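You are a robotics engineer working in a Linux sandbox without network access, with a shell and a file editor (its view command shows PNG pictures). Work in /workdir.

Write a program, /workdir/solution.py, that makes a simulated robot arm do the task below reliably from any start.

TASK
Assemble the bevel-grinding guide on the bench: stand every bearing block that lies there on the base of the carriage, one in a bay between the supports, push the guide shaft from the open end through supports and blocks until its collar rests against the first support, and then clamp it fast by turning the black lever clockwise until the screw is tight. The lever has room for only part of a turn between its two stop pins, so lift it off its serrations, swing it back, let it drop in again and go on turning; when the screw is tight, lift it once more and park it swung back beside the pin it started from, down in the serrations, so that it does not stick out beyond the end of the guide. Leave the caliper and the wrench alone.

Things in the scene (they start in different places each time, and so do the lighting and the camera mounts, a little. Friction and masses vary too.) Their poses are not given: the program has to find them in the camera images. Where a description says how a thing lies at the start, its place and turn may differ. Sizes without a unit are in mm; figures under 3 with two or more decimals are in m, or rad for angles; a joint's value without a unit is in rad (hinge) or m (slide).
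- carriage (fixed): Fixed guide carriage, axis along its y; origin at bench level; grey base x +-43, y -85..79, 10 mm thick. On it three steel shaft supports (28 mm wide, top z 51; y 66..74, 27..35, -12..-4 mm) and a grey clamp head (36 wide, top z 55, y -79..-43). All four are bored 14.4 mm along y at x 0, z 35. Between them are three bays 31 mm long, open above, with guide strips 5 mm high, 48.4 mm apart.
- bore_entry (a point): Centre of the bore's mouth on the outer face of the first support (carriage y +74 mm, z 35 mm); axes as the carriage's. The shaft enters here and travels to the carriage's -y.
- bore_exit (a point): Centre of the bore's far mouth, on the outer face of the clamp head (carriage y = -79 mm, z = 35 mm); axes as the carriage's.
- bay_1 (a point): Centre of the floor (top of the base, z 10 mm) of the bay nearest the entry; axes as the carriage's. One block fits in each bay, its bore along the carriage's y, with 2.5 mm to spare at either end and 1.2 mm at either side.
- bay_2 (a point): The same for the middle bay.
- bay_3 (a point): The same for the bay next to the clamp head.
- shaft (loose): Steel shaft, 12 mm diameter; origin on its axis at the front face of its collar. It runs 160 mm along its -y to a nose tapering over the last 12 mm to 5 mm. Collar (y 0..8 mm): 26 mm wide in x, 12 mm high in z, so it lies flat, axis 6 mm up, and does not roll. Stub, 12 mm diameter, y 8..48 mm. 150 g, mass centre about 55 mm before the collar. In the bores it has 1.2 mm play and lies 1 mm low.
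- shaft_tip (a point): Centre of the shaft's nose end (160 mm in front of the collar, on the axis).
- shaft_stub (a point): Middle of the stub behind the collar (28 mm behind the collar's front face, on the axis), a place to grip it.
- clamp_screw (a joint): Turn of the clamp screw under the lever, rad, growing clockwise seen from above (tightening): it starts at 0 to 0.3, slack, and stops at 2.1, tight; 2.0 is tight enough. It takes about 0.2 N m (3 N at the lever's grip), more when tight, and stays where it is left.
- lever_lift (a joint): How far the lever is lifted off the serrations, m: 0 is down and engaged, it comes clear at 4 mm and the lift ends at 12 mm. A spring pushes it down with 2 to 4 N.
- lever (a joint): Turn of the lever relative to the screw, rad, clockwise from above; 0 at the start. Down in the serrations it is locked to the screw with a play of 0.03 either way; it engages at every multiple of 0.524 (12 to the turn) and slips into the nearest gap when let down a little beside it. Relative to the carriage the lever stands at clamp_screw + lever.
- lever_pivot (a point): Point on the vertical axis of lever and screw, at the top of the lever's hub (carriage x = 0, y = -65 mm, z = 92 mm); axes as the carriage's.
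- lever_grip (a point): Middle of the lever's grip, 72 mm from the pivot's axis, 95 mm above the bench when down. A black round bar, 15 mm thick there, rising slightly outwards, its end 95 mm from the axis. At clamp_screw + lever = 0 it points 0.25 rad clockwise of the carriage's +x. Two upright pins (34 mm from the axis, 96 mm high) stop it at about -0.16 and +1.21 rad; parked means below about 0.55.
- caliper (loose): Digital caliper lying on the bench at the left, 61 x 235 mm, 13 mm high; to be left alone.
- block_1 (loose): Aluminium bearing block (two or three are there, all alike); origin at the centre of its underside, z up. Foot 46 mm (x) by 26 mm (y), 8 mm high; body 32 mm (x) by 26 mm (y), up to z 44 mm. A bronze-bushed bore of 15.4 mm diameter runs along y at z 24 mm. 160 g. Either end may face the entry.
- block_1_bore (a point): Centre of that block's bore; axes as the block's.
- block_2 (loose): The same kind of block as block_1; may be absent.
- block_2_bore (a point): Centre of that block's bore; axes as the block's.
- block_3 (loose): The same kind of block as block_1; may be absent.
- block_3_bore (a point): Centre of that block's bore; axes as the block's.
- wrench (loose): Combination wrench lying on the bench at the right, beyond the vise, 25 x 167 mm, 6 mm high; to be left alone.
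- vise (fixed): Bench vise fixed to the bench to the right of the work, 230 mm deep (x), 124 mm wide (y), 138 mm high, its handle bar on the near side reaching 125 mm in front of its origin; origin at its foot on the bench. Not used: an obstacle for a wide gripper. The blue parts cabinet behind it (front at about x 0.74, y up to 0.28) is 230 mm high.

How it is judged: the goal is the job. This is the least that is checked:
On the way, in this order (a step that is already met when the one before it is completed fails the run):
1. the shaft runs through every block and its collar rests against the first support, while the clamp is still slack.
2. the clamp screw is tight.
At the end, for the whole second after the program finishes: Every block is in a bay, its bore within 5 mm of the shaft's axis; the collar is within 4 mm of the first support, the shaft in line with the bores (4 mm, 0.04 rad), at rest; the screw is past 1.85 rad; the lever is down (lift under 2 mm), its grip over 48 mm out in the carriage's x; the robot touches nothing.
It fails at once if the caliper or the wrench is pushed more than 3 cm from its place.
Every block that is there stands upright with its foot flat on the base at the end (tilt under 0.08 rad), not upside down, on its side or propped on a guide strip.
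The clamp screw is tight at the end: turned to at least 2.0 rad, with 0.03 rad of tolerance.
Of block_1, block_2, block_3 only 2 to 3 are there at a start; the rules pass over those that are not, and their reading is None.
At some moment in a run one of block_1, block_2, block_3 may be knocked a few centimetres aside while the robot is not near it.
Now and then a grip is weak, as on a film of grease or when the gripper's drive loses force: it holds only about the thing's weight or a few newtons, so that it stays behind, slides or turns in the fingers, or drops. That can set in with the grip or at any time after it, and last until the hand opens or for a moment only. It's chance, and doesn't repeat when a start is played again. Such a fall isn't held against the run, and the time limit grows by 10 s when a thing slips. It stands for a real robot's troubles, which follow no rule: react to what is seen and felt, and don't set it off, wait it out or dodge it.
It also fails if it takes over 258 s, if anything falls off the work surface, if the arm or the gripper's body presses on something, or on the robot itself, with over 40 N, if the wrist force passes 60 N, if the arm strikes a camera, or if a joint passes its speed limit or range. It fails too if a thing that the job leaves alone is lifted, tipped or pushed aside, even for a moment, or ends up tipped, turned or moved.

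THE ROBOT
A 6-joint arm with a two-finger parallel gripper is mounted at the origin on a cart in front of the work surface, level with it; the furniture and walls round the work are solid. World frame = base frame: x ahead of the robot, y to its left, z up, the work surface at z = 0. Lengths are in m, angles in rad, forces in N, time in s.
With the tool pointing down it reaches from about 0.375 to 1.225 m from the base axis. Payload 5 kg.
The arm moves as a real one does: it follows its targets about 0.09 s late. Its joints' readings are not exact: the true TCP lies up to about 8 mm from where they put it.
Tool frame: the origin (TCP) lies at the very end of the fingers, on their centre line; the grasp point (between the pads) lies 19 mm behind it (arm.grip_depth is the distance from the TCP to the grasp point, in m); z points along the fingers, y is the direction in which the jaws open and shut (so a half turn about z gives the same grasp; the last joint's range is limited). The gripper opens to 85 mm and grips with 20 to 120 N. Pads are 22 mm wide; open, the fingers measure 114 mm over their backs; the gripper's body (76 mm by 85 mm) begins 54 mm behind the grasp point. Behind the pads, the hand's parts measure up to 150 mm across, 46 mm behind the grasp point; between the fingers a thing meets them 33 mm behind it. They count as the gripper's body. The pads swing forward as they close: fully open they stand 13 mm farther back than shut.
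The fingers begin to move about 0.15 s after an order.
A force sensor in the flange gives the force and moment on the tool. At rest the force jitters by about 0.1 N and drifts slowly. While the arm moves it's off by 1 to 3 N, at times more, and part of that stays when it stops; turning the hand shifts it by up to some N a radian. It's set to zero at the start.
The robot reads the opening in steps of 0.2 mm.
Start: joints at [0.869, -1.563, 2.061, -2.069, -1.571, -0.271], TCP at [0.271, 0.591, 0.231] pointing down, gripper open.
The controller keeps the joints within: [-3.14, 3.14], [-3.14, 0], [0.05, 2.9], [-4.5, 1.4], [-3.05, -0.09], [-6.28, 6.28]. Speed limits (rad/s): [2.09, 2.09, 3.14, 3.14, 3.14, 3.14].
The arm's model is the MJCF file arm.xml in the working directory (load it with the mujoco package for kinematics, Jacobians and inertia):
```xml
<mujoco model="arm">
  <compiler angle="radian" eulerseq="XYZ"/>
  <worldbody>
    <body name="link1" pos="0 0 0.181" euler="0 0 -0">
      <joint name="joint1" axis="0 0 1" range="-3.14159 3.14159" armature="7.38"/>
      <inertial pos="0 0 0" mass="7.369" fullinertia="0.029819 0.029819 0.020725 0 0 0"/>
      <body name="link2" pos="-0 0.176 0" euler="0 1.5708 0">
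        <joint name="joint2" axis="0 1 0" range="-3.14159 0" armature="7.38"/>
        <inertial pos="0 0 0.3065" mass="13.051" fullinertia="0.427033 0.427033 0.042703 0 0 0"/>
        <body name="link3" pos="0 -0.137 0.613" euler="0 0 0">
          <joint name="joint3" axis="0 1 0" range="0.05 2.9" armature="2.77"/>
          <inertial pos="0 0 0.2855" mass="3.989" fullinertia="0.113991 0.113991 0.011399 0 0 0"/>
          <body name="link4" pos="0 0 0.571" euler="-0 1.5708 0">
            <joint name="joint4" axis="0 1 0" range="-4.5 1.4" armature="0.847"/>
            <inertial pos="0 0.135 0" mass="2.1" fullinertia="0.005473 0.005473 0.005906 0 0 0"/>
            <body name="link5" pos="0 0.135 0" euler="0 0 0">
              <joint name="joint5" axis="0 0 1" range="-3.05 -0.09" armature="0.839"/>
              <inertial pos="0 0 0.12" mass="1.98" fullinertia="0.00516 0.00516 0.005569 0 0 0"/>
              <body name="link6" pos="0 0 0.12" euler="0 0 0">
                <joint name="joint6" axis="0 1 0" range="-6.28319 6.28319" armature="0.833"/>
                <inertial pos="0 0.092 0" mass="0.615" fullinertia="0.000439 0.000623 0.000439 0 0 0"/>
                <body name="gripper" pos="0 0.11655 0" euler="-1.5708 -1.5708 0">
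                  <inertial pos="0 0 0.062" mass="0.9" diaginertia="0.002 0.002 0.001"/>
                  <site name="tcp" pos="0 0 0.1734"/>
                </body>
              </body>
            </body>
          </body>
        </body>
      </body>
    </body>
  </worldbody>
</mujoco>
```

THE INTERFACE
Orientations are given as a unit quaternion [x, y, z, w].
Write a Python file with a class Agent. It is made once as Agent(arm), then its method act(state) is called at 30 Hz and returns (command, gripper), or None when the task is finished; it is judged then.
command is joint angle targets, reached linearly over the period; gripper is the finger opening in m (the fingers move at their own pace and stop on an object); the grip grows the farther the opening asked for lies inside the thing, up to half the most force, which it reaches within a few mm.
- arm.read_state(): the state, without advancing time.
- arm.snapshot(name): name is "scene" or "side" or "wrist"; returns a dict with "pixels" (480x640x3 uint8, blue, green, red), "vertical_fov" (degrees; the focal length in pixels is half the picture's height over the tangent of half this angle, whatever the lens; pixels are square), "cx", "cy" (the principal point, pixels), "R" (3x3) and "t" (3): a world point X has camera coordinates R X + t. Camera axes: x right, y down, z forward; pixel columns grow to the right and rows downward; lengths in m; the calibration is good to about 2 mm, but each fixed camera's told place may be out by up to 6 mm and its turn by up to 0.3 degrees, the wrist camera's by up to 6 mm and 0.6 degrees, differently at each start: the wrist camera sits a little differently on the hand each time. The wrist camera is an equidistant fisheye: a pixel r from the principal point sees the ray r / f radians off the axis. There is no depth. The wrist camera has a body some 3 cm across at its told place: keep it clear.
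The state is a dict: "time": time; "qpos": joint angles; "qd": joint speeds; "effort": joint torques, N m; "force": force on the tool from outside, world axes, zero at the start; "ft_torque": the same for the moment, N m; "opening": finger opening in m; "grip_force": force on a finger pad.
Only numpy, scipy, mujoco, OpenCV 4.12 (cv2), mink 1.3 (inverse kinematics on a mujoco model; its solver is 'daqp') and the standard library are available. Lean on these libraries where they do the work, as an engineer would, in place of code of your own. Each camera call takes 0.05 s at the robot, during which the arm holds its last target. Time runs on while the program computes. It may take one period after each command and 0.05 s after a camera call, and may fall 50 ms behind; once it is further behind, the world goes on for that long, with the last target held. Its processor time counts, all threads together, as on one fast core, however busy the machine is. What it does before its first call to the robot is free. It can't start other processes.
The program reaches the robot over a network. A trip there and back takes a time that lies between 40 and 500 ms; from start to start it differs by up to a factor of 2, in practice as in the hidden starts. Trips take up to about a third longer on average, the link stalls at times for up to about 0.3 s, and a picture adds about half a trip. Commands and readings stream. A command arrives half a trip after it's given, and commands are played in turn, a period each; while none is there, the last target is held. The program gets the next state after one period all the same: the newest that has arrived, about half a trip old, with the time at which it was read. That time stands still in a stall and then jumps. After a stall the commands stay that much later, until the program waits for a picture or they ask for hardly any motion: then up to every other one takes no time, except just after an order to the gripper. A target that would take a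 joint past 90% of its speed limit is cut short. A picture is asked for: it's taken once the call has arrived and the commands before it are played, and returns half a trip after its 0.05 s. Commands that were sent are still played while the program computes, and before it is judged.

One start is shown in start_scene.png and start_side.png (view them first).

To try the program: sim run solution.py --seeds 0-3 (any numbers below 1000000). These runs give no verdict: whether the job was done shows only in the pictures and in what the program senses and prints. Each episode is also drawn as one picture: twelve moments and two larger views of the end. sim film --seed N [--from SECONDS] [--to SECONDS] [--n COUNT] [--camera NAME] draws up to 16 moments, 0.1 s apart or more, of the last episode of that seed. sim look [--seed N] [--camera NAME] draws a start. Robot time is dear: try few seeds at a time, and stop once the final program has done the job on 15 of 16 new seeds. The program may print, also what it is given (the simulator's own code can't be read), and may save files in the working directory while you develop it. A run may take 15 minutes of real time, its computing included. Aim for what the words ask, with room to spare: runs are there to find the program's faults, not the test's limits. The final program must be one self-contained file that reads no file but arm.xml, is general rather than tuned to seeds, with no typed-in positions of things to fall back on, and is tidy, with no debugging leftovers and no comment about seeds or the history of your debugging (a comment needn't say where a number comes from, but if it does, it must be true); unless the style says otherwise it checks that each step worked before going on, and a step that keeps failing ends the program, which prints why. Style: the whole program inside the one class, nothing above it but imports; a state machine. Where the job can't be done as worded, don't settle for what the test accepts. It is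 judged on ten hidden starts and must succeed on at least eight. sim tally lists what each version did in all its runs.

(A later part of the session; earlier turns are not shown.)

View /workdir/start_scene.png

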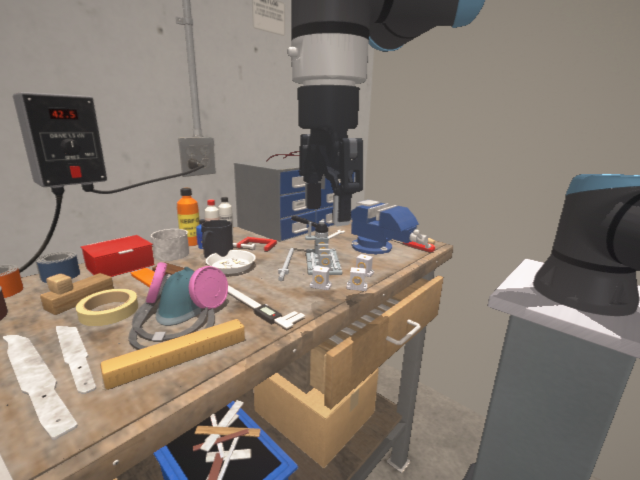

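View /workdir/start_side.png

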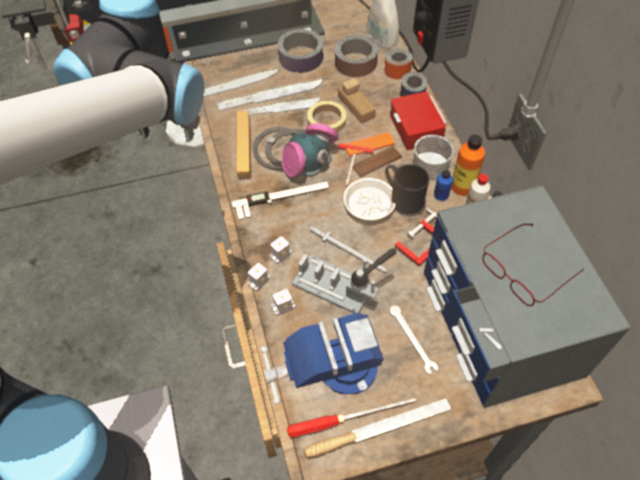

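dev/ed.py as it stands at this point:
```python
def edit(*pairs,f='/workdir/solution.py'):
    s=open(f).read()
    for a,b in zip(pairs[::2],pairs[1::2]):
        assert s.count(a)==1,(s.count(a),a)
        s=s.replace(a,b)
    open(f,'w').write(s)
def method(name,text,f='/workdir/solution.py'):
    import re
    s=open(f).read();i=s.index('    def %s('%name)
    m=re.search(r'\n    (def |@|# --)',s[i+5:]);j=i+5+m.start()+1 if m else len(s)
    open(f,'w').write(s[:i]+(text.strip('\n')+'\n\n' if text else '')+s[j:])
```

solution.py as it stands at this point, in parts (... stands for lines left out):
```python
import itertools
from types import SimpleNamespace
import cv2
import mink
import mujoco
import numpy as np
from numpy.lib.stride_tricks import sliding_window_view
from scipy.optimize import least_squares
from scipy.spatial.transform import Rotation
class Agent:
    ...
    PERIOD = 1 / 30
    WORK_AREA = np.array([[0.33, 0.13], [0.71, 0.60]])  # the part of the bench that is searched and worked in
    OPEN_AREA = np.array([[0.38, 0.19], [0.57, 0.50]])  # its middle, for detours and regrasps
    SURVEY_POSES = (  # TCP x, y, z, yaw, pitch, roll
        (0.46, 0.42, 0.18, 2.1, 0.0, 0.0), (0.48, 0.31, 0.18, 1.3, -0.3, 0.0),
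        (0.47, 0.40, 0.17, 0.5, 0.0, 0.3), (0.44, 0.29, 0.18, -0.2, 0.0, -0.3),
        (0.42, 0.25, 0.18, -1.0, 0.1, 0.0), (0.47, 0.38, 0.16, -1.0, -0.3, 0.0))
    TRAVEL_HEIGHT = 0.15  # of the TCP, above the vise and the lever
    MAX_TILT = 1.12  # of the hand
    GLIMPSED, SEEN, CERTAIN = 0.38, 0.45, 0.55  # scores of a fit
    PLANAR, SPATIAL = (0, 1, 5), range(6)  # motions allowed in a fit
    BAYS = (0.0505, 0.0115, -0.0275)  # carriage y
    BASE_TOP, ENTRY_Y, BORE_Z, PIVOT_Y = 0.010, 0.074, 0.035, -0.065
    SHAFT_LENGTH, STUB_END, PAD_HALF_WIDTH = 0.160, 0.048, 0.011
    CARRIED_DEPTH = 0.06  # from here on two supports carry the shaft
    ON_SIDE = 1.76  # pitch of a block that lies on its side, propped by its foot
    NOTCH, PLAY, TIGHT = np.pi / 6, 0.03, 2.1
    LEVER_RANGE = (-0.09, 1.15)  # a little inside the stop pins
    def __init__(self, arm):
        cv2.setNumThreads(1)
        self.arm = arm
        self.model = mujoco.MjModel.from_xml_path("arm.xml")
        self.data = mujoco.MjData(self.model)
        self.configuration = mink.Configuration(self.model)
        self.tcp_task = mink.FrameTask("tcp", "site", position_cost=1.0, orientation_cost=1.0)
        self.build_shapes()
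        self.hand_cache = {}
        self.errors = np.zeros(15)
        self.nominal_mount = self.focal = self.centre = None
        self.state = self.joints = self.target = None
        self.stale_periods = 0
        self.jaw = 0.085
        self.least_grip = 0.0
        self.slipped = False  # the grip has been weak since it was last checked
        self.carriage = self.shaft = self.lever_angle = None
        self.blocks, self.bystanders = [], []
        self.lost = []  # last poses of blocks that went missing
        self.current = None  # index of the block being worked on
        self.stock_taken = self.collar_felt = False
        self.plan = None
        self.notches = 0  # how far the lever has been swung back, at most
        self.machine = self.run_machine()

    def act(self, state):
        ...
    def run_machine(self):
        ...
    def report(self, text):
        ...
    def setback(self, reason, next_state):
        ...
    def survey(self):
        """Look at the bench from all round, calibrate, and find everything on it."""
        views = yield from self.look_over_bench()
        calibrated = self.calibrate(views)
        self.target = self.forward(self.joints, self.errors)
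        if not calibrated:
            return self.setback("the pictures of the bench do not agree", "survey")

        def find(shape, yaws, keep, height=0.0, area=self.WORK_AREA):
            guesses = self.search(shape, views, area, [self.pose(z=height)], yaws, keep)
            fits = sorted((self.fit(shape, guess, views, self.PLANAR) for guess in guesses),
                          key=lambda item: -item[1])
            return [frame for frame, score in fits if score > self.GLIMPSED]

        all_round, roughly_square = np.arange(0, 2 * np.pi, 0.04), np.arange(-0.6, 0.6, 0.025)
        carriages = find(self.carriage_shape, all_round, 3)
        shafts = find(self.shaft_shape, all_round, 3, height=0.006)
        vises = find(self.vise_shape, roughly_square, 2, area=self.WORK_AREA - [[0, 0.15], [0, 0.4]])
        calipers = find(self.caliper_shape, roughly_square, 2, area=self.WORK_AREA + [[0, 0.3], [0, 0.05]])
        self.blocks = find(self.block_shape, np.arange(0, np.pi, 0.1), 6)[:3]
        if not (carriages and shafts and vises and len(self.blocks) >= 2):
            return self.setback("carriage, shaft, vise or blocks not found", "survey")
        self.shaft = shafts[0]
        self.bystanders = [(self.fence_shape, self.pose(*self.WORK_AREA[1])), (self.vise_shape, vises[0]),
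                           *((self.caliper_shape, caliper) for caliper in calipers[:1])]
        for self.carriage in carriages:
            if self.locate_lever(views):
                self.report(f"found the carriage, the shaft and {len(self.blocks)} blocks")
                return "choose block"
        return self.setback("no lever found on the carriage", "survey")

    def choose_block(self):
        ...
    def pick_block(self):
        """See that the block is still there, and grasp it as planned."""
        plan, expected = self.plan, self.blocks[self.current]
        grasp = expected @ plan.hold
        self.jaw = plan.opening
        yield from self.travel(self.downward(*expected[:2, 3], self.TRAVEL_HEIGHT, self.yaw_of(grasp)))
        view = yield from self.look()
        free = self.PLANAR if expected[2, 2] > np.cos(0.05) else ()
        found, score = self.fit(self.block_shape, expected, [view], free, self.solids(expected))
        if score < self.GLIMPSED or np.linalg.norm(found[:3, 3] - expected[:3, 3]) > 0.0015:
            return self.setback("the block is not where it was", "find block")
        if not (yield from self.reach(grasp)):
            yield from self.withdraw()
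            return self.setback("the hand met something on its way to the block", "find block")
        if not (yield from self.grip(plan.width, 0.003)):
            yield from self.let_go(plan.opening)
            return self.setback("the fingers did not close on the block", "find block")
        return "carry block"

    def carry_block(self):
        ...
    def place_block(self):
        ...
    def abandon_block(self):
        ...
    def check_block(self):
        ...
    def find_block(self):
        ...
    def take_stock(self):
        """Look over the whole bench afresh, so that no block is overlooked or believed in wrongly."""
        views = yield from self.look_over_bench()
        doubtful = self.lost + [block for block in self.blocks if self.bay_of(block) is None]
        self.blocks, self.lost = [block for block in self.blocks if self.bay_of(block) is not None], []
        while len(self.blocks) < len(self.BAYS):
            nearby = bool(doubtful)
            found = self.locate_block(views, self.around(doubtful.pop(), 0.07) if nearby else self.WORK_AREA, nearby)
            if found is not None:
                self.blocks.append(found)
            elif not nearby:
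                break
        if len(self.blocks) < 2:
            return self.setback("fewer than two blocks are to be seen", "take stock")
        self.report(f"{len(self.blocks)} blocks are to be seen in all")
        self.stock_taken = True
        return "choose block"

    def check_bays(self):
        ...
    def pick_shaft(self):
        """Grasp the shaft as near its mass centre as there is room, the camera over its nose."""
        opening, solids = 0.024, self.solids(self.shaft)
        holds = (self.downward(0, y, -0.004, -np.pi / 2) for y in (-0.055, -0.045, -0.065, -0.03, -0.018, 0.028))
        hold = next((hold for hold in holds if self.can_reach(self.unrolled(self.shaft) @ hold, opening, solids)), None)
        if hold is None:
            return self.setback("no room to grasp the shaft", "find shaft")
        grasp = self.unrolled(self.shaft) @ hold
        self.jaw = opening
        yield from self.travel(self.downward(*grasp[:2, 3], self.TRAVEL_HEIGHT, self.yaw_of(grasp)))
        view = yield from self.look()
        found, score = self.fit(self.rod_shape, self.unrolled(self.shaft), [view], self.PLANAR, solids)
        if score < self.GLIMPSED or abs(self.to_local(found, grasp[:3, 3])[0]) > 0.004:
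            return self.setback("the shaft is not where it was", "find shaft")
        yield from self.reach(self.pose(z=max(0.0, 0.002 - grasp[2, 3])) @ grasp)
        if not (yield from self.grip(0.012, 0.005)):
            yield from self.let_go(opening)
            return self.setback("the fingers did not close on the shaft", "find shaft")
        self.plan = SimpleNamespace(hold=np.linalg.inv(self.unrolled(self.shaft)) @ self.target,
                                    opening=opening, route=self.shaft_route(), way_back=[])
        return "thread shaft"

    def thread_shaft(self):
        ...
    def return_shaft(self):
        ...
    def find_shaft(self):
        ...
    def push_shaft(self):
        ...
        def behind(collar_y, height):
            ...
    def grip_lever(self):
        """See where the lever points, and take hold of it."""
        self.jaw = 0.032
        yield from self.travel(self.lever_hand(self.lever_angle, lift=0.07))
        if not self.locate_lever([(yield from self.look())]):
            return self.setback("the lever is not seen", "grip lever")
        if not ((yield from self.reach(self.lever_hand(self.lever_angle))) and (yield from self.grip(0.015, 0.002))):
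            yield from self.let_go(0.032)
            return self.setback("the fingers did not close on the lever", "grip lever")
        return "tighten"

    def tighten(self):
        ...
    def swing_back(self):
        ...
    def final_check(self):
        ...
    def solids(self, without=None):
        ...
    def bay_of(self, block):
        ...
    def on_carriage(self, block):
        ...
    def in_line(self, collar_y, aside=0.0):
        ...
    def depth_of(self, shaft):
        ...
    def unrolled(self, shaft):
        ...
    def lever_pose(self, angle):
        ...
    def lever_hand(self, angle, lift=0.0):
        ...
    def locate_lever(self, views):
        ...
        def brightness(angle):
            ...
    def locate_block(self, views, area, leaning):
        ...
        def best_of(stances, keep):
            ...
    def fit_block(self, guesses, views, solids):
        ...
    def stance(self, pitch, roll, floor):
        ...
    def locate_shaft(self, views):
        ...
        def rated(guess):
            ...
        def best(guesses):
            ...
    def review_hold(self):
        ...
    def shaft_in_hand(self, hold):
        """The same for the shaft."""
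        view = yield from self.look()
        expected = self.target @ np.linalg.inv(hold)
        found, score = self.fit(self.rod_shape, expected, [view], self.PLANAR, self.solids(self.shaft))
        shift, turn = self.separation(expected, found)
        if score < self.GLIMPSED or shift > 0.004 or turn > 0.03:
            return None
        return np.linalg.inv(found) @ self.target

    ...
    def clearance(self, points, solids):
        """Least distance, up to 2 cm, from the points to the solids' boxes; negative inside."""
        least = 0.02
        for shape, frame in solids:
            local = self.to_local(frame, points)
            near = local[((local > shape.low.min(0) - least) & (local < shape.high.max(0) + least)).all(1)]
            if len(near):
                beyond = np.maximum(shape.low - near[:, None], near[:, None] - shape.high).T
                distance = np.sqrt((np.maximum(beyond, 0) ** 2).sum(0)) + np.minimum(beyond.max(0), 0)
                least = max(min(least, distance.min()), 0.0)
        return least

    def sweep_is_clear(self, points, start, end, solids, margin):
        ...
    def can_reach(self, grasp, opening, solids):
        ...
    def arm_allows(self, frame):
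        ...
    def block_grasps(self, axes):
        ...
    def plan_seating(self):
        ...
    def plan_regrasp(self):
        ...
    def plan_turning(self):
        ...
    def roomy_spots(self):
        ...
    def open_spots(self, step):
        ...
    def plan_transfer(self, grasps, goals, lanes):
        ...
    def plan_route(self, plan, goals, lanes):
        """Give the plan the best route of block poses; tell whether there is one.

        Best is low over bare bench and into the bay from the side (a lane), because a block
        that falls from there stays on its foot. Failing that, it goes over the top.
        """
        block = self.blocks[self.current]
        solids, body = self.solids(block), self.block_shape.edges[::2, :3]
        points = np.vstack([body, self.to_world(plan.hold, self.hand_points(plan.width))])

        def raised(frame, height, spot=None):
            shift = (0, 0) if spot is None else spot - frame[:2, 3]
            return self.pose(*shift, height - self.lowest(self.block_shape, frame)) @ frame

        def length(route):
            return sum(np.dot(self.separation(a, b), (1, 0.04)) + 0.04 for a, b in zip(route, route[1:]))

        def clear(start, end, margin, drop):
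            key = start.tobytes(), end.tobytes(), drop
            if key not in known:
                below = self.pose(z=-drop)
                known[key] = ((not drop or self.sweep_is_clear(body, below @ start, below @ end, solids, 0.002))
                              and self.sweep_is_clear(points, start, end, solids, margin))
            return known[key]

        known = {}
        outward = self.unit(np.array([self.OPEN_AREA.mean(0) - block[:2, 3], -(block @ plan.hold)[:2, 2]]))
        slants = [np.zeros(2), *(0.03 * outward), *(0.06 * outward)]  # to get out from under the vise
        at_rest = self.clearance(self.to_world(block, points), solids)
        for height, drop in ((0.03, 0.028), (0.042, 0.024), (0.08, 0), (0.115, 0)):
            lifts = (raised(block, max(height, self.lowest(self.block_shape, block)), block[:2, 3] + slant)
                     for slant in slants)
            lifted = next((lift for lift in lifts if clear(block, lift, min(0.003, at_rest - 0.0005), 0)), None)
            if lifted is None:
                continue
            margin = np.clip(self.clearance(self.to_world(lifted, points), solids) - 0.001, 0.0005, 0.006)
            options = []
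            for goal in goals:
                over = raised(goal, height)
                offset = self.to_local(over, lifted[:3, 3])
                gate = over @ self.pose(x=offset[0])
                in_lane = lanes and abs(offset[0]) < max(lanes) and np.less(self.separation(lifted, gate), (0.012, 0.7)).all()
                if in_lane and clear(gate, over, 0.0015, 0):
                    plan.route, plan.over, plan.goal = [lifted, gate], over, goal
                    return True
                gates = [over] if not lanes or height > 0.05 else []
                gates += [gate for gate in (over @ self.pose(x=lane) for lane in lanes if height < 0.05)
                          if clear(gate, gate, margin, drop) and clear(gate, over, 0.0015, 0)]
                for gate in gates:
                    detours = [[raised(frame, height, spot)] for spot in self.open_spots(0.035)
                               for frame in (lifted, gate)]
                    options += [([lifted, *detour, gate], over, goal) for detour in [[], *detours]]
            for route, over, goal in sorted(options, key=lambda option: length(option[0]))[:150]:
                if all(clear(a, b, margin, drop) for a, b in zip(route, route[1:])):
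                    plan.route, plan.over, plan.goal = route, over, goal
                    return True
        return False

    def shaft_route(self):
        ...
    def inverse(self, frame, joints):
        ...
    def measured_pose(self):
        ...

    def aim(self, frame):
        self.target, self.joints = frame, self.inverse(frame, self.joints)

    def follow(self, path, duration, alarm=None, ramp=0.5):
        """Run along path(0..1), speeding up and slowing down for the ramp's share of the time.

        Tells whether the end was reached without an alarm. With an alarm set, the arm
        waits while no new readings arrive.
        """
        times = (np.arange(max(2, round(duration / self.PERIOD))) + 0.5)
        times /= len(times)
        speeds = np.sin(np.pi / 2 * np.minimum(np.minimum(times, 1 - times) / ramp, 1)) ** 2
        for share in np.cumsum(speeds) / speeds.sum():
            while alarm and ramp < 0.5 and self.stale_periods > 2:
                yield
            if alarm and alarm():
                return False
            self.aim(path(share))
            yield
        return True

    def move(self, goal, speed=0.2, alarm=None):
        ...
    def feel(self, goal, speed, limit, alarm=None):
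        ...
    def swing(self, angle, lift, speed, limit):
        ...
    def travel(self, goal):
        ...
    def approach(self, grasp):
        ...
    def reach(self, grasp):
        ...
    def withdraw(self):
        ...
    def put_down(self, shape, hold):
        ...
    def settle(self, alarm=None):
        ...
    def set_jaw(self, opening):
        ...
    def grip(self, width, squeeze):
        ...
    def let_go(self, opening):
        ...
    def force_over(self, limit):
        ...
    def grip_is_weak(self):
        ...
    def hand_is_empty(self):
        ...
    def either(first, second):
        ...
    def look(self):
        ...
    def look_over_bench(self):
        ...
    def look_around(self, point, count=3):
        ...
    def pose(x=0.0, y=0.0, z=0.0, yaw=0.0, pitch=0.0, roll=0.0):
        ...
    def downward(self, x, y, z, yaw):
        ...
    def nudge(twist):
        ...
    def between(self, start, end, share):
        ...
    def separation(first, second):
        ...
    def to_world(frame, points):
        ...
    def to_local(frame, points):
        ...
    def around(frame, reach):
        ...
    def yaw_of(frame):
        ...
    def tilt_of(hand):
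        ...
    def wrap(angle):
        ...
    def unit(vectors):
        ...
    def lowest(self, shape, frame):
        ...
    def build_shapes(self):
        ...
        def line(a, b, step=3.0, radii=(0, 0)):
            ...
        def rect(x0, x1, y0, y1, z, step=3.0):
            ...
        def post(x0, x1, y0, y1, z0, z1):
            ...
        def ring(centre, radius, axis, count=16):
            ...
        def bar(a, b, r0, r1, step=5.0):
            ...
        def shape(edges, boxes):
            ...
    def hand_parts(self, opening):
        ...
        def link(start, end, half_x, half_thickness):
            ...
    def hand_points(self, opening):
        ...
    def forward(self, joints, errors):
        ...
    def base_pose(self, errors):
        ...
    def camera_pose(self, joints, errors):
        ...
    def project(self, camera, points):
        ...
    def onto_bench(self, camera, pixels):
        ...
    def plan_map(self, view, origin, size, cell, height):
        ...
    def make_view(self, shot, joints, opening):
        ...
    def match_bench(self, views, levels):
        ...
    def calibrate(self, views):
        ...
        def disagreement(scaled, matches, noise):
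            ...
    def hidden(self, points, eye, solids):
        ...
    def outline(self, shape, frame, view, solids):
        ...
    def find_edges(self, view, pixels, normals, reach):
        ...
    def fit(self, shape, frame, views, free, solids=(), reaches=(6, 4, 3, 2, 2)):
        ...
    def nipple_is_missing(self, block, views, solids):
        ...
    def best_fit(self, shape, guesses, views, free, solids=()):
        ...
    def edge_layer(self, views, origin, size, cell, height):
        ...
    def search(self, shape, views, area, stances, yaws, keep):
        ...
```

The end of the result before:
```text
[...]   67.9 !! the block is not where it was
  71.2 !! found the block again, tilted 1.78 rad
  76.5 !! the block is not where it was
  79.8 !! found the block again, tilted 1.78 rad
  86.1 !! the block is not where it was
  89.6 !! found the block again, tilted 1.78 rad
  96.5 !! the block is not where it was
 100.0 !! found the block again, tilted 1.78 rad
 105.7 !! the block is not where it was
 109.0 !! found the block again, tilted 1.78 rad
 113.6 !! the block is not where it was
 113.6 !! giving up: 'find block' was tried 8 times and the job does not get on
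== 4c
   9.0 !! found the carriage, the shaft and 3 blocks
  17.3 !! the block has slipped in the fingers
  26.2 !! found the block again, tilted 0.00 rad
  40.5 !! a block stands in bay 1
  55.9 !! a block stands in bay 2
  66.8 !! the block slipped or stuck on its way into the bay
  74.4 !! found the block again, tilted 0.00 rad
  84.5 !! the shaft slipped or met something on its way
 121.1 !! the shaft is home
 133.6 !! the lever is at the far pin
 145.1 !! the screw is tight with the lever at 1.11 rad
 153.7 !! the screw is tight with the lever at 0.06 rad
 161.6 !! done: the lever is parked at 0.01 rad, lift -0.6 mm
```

```bash
cd /workdir && cat dev/sh.py dev/tr.py; python3 dev/tr.py 0b 39:50:0.5; python3 dev/sh.py 0b 41.2 43 44.5 46 47.3 48.5
```

View /workdir/m.png

```text
from tr import *
a,log,shots=L(sys.argv[1]);ims=[]
for t in map(float,sys.argv[2:]):
    sh=min(shots,key=lambda s:abs(s[3]-t));v=at(a,sh);th=a.solids()
    if sh[4] in('place_block','carry_block'): th=a.solids(a.blocks[a.current])+[(a.block_shape,a.target@np.linalg.inv(a.plan.hold))]
    if sh[4]=='thread_shaft': th=a.solids(a.shaft)+[(a.shaft_shape,a.target@np.linalg.inv(a.plan.hold))]
    im=draw(a,v,th,2)[60:860,150:1130].copy();cv2.putText(im,'%.1f %s'%sh[3:5],(5,25),0,.8,(0,255,0),2);ims.append(im)
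if len(ims)%2: ims.append(0*im)
cv2.imwrite('m.png',np.vstack([np.hstack(ims[i:i+2]) for i in range(0,len(ims),2)]))
from off import *
def L(s):
    log,shots,lines=pickle.load(open(f'data/L{s}.pkl','rb'));a=Agent(None)
    a.make_view(*shots[0][:3]);a.__dict__.update(pickle.loads(shots[-1][5]));a.state=log[-1][0]
    return a,log,shots
def at(a,sh):
    a.__dict__.update(pickle.loads(sh[5]));a.joints=sh[1];return a.make_view(*sh[:3])
if __name__=='__main__':
    a,log,shots=L(sys.argv[1]);C=a.carriage
    for r in sys.argv[2:]:
        t0,t1,k=map(float,r.split(':'));f0=None;print('--')
        for st,T,jaw,n in [l for l in log if t0<=l[0]['time']<=t1][::int(k)]:
            M=a.forward(st['qpos'],a.errors)
            if f0 is None:f0=st['force']
            if n in('tighten','swing_back','final_check','grip_lever'):
                ang=lambda T:-np.arctan2(*a.to_local(a.lever_pose(0),T[:3,3])[1::-1])
                print('%.2f %s cmd %.3f act %.3f z %.1f'%(st['time'],n[:5],ang(T),ang(M),M[2,3]*1e3),((st['force']-f0)@a.lever_pose(ang(M))[:3,:3]).round(1),'%.1f %.1f %.0f'%(jaw*1e3,st['opening']*1e3,st['grip_force']))
            else: print('%.2f'%st['time'],n[:5],(a.to_local(C,T[:3,3])*1e3).round(1),(a.to_local(C,M[:3,3])*1e3).round(1),((st['force']-f0)@C[:3,:3]).round(1),'%.1f %.1f %.0f'%(jaw*1e3,st['opening']*1e3,st['grip_force']))
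--
Traceback (most recent call last):
  File "/workdir/dev/tr.py", line 12, in <module>
    for st,T,jaw,n in [l for l in log if t0<=l[0]['time']<=t1][::int(k)]:
                      ~~~~~~~~~~~~~~~~~~~~~~~~~~~~~~~~~~~~~~~~^^^^^^^^^^
ValueError: slice step cannot be zero
```

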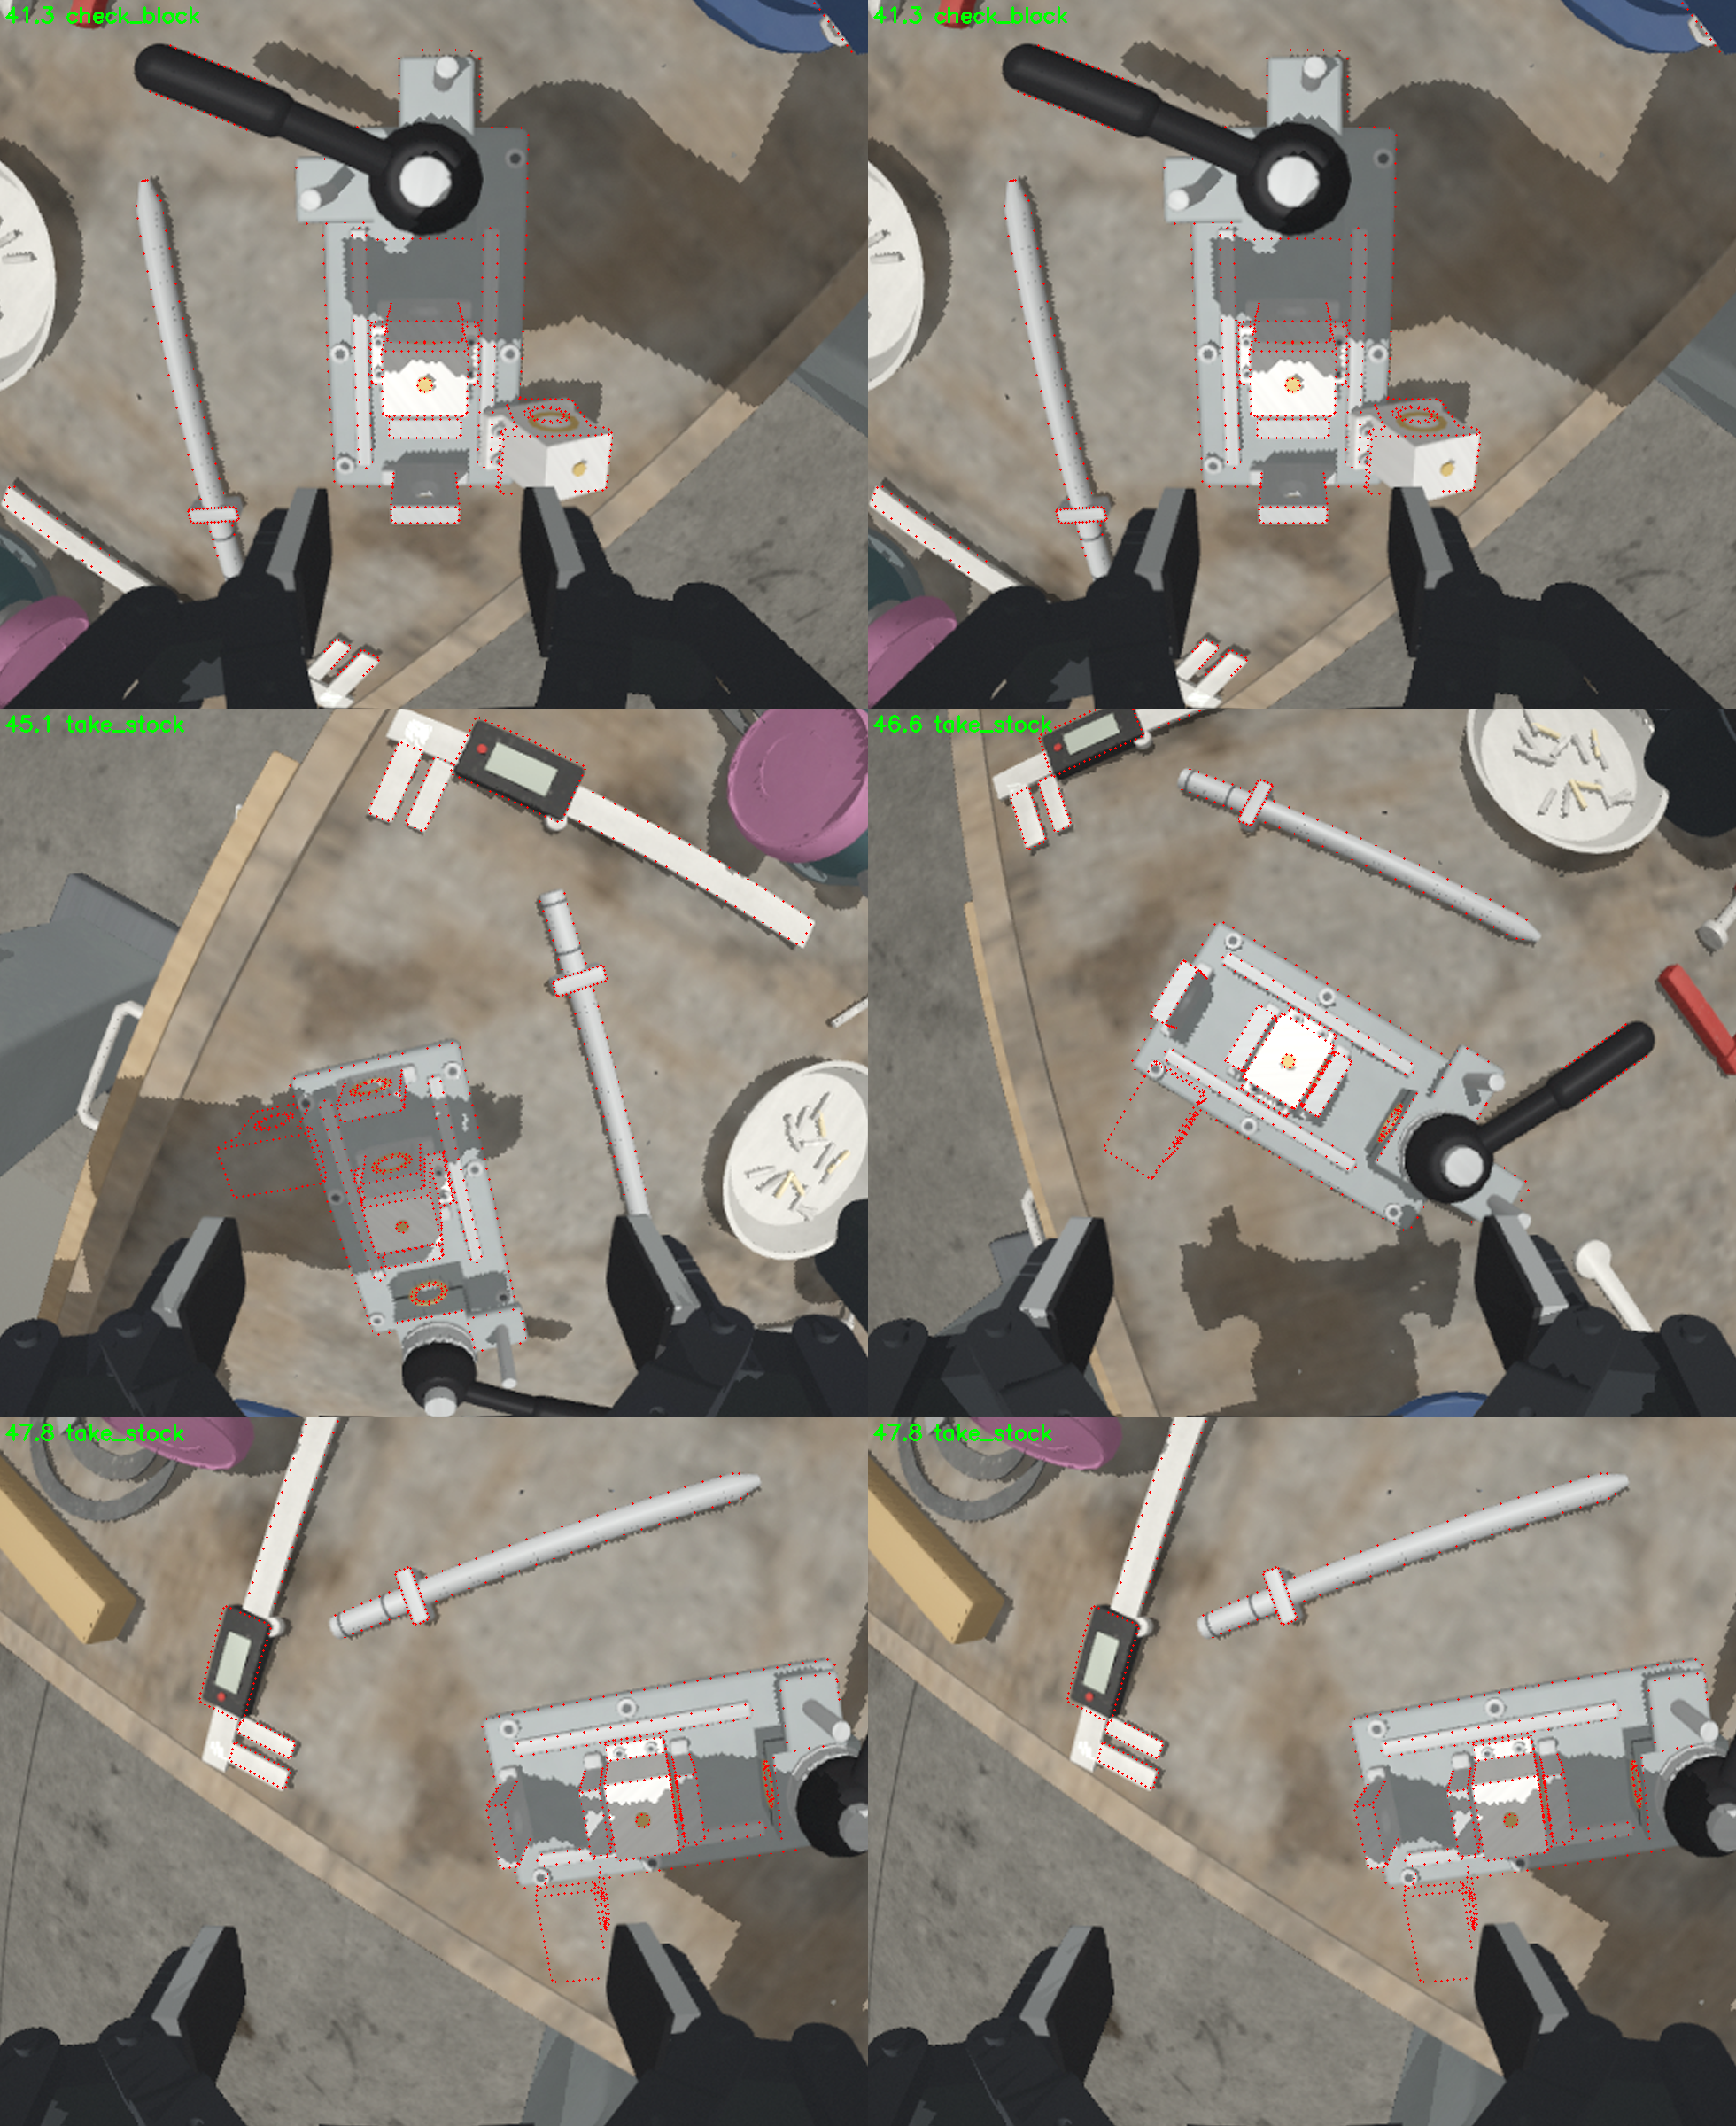

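```bash
cd /workdir && cat > dev/cal.py <<'E'
from tr import *
a,log,shots=L('0b')
print('min z 41.3..45.1', min(a.forward(l[0]['qpos'],a.errors)[2,3] for l in log if 41.3<l[0]['time']<45.1))
for s in sys.argv[1:]:
    a,log,shots=L(s); cal=a.bystanders[2][1]; print('==',s, 'caliper in carriage', (a.to_local(a.carriage,cal[:3,3])*1e3).round())
    for sh in shots[6:]:
        v=at(a,sh)
        f,sc=a.fit(a.caliper_shape,cal,[v],a.PLANAR,reaches=(10,6,4,3,2,2))
        if sc>.5: print('%.1f %s %.2f'%(sh[3],sh[4],sc),((f[:2,3]-cal[:2,3])*1e3).round(1),round(a.yaw_of(f)-a.yaw_of(cal),3))
E
PYTHONPATH=dev python3 dev/cal.py 0 4c; python3 dev/sh.py 0 78.2 83 84.3 86
```

View /workdir/m.png

```text
Traceback (most recent call last):
  File "/workdir/dev/cal.py", line 1, in <module>
    from tr import *
  File "/workdir/dev/tr.py", line 1, in <module>
    from off import *
  File "/workdir/dev/off.py", line 2, in <module>
    from util import *
  File "/workdir/dev/util.py", line 1, in <module>
    import numpy as np,cv2,pickle,time
ModuleNotFoundError: No module named 'cv2'
```

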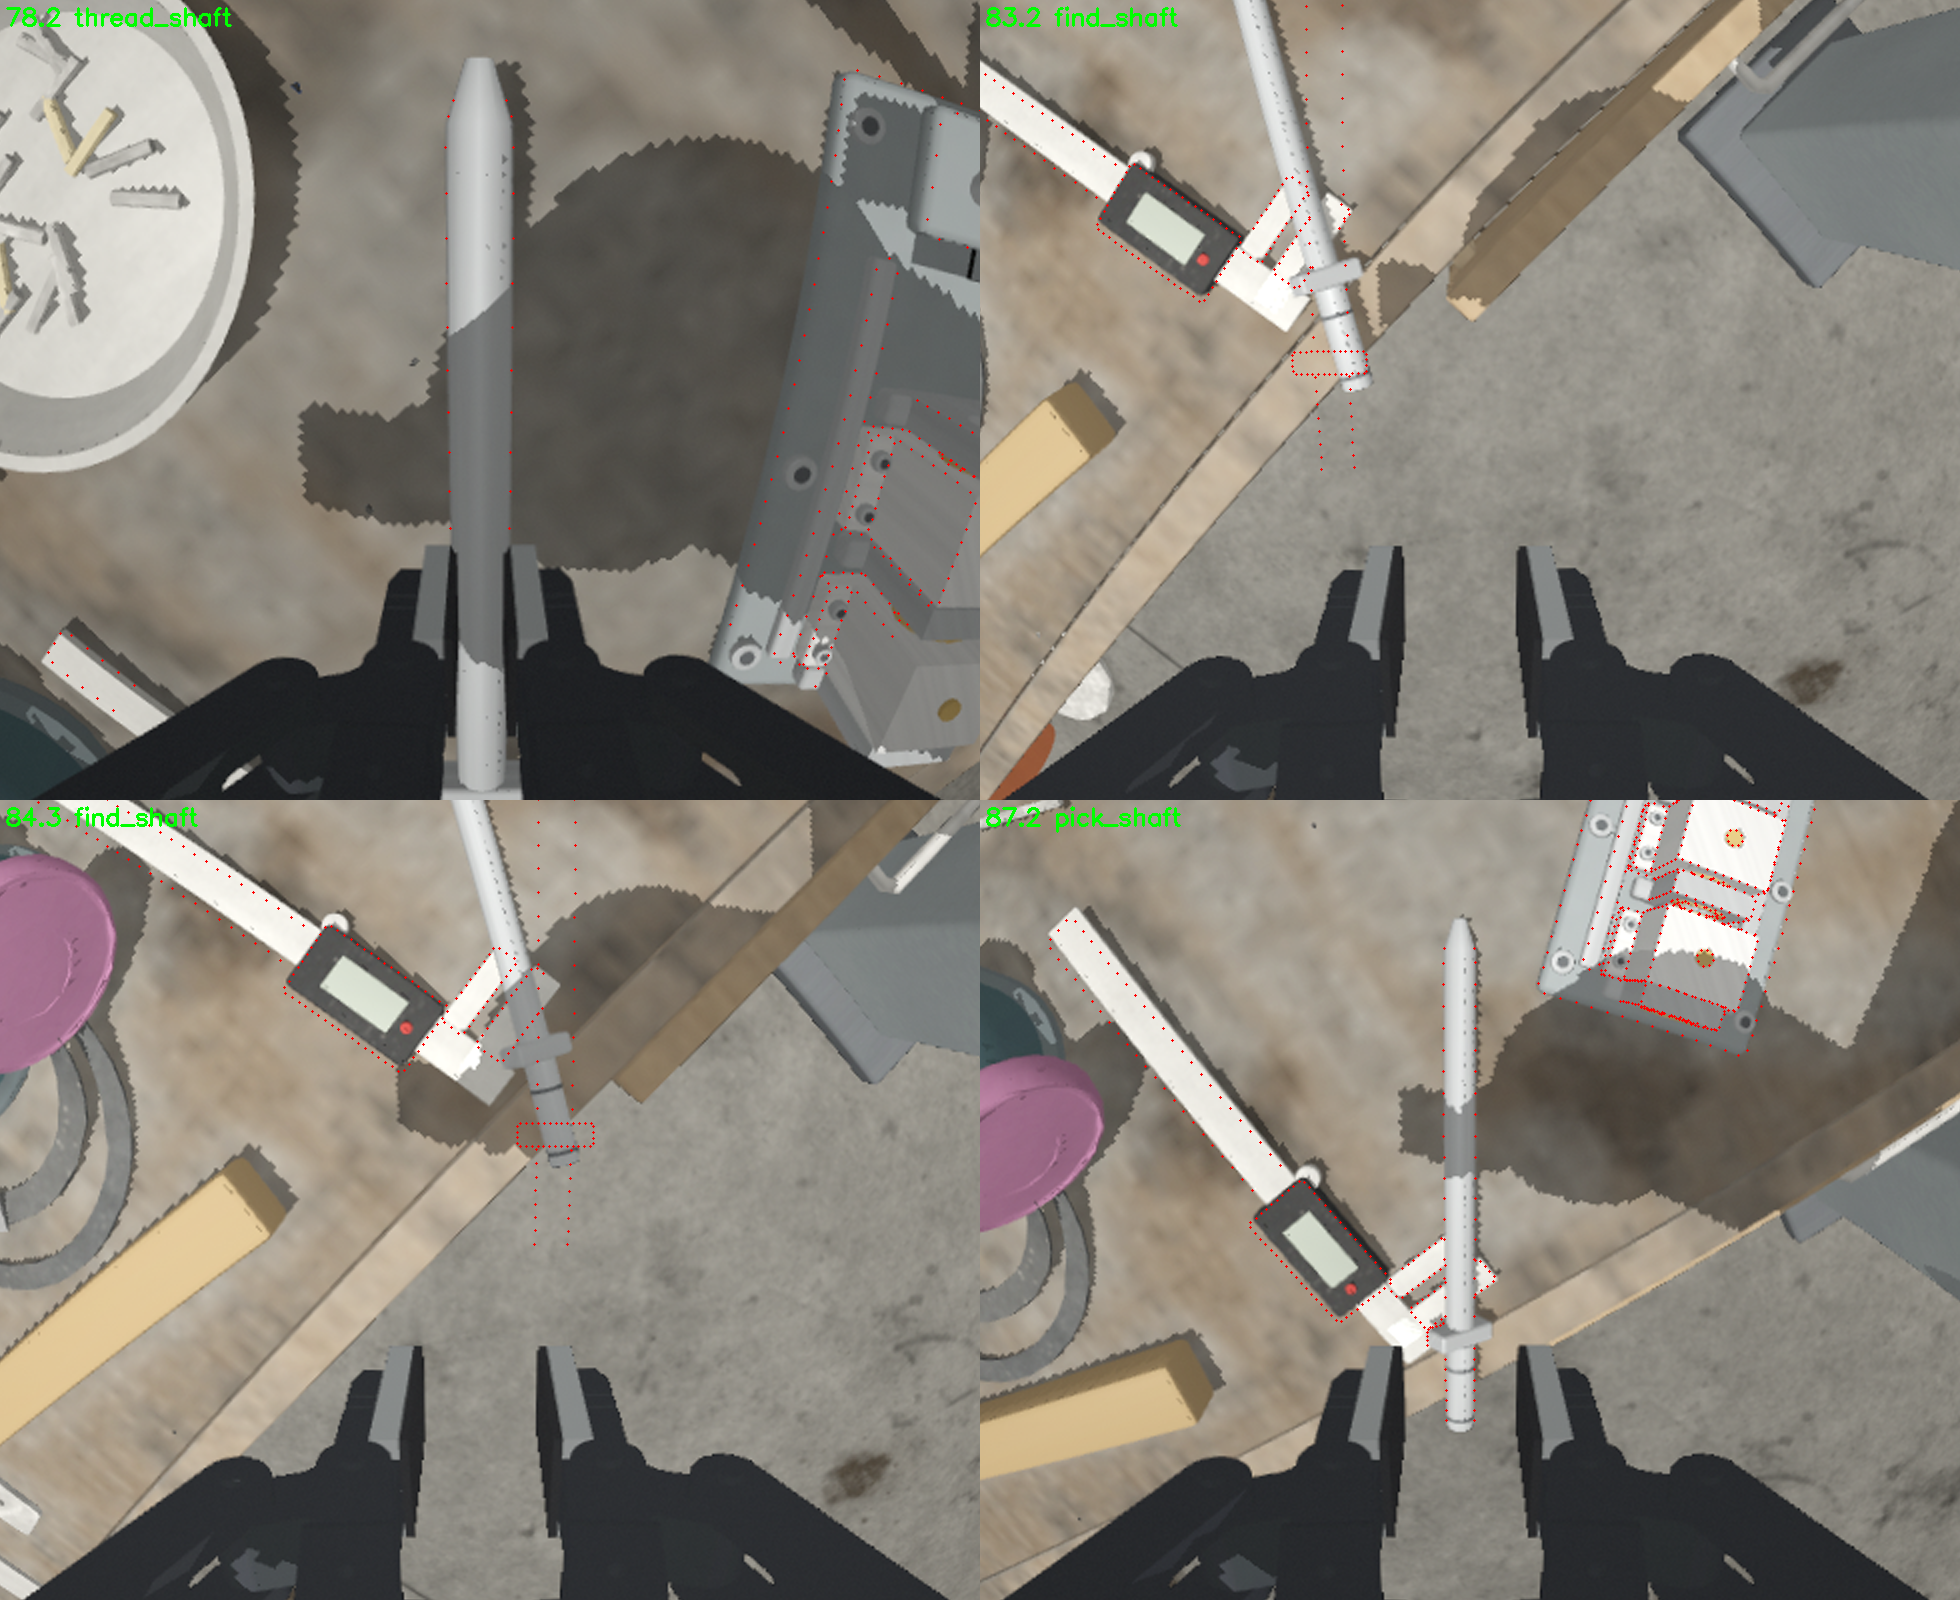

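```bash
cd /workdir && python3 dev/cal.py 0 | head -30; cd dev && python3 - <<'E'
from ed import *
method('put_down','')
edit('''                in_lane = lanes and abs(offset[0]) < max(lanes) and np.less(self.separation(lifted, gate), (0.012, 0.7)).all()
''','''                shift, turn = self.separation(lifted, gate)
                in_lane = abs(offset[0]) < max(lanes, default=0) and shift < 0.012 and turn < 0.7
''',
"solids' boxes; negative inside.","solids' boxes.",
'''                distance = np.sqrt((np.maximum(beyond, 0) ** 2).sum(0)) + np.minimum(beyond.max(0), 0)
                least = max(min(least, distance.min()), 0.0)
''','''                least = min(least, np.sqrt((np.maximum(beyond, 0) ** 2).sum(0).min()))
''',
'"""The same for the shaft."""','"""The TCP\'s pose on the held shaft as the camera sees it, or None if the shaft has slipped."""',
"that falls from there stays on its foot.","that falls from there seldom topples.",
'''        Tells whether the end was reached without an alarm. With an alarm set, the arm
        waits while no new readings arrive.
''','''        Tells whether the end was reached without an alarm. A guarded move at steady speed
        (a short ramp) waits while no new readings arrive.
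''',
"times = (np.arange(max(2, round(duration / self.PERIOD))) + 0.5)","times = np.arange(max(2, round(duration / self.PERIOD))) + 0.5",
"the fingers did not close on the block","the fingers got no firm hold of the block",
"the fingers did not close on the shaft","the fingers got no firm hold of the shaft",
"the fingers did not close on the lever","the fingers got no firm hold of the lever",
'''        self.lost = []  # last poses''','''        self.block_count = 2  # how many there are at least
        self.lost = []  # last poses''',
'''            if self.locate_lever(views):
                self.report(f"found''','''            if self.locate_lever(views):
                scores = [self.fit(self.block_shape, block, views, (), self.solids(block))[1] for block in self.blocks]
                self.block_count = max(2, sum(score > self.CERTAIN for score in scores))
                self.report(f"found''',
'''        if len(self.blocks) < 2:
            return self.setback("fewer than two blocks are to be seen", "take stock")''',
'''        if len(self.blocks) < self.block_count:
            return self.setback("a block is missing from the bench", "take stock")''')
E
cd ..; awk 'length>120{print FILENAME": "FNR}' solution.py; cat dev/off.py; python3 -m pyflakes solution.py 2>&1 | head; for m in $(grep -oP '^    def \K\w+' solution.py); do c=$(grep -c "\b$m\b" solution.py); [ $c -lt 2 ] && echo unused $m; done
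```

```text
min z 41.3..45.1 0.14998043347685122
== 0 caliper in carriage [142. 165.   0.]
14.8 pick_block 0.70 [-0.2  1.6] 0.003
19.8 carry_block 0.78 [-0.9  4.2] -0.002
21.5 place_block 0.80 [-1.   4.4] 0.001
24.3 find_block 0.72 [-0.1  1.6] 0.006
25.5 find_block 0.66 [-0.4  1.1] 0.001
26.6 find_block 0.68 [0.3 1.2] -0.002
30.6 pick_block 0.76 [1.7 2.5] -0.002
36.8 carry_block 0.74 [-0.7  3.3] -0.003
43.0 check_block 0.78 [-0.5  1.1] 0.003
44.8 pick_block 0.77 [-0.6  2.1] 0.01
57.0 check_block 0.80 [-0.9  1.7] 0.005
59.8 take_stock 0.77 [ 0.3 -0.2] -0.0
61.1 take_stock 0.64 [0. 1.] -0.005
62.5 take_stock 0.61 [-0.6  1.1] -0.004
64.4 take_stock 0.70 [-0.1  0.7] -0.009
65.8 take_stock 0.73 [-0.4  3. ] 0.001
69.8 check_bays 0.70 [-0.4  1.7] 0.006
71.0 check_bays 0.60 [-0.6  1.4] 0.0
72.1 check_bays 0.67 [-0.1  1.3] -0.001
73.7 pick_shaft 0.64 [2.2 1.7] -0.002
78.2 thread_shaft 0.69 [-0.2  3.3] -0.003
83.2 find_shaft 0.63 [ 0.8 -2.6] -0.014
84.3 find_shaft 0.62 [ 0.9 -2.9] -0.016
87.2 pick_shaft 0.54 [ 0.6 -2.7] -0.006
91.4 thread_shaft 0.65 [ 1.7 -0.2] -0.02
102.0 find_shaft 0.69 [ 0.6 -0.5] -0.02
103.2 find_shaft 0.64 [ 0.2 -2.5] -0.007
116.7 find_shaft 0.66 [ 0.4 -0.4] -0.017
import sys; sys.path.insert(0,'.')
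from util import *
from solution import Agent
def drive(g):
    try:
        while True: next(g)
    except StopIteration as e: return e.value
def load(i):
    o,l=pickle.load(open(f'data/s{i}.pkl','rb'))
    a=Agent(None);a.state=o[-1]['st'];a.joints=a.state['qpos']
    def lob():
        yield
        return [a.make_view(c,c['st']['qpos'],c['st']['opening']) for c in o[2:]]
    a.look_over_bench=lob
    t=time.time();print(drive(a.survey()),time.time()-t,[ps(b[1]) for b in a.bystanders],a.lever_angle)
    del a.look_over_bench
    return a
def planall(a,verbose=True):
    for k in range(8):
        t=time.time();r=drive(a.choose_block())
        if r!='pick block': return r
        p=a.plan;b=a.blocks[a.current];C=np.linalg.inv(a.carriage)
        if verbose: print('  %.2fs'%(time.time()-t),ps(b),'w',p.width,round(p.opening,3),'tilt %.2f'%a.tilt_of(b@p.hold),(p.hold[:3,3]*1e3).round(),[((C@r)[:3,3]*1e3).round().tolist() for r in p.route])
        a.blocks[a.current]=p.goal
if __name__=='__main__':
    S=[]
    for i in range(6):
        a=load(i);S.append({k:pickle.loads(pickle.dumps(getattr(a,k))) for k in 'state joints target errors nominal_mount carriage shaft lever_angle blocks bystanders'.split()});print(planall(a))
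    pickle.dump(S,open('data/worlds.pkl','wb'))
unused __init__
unused act
```

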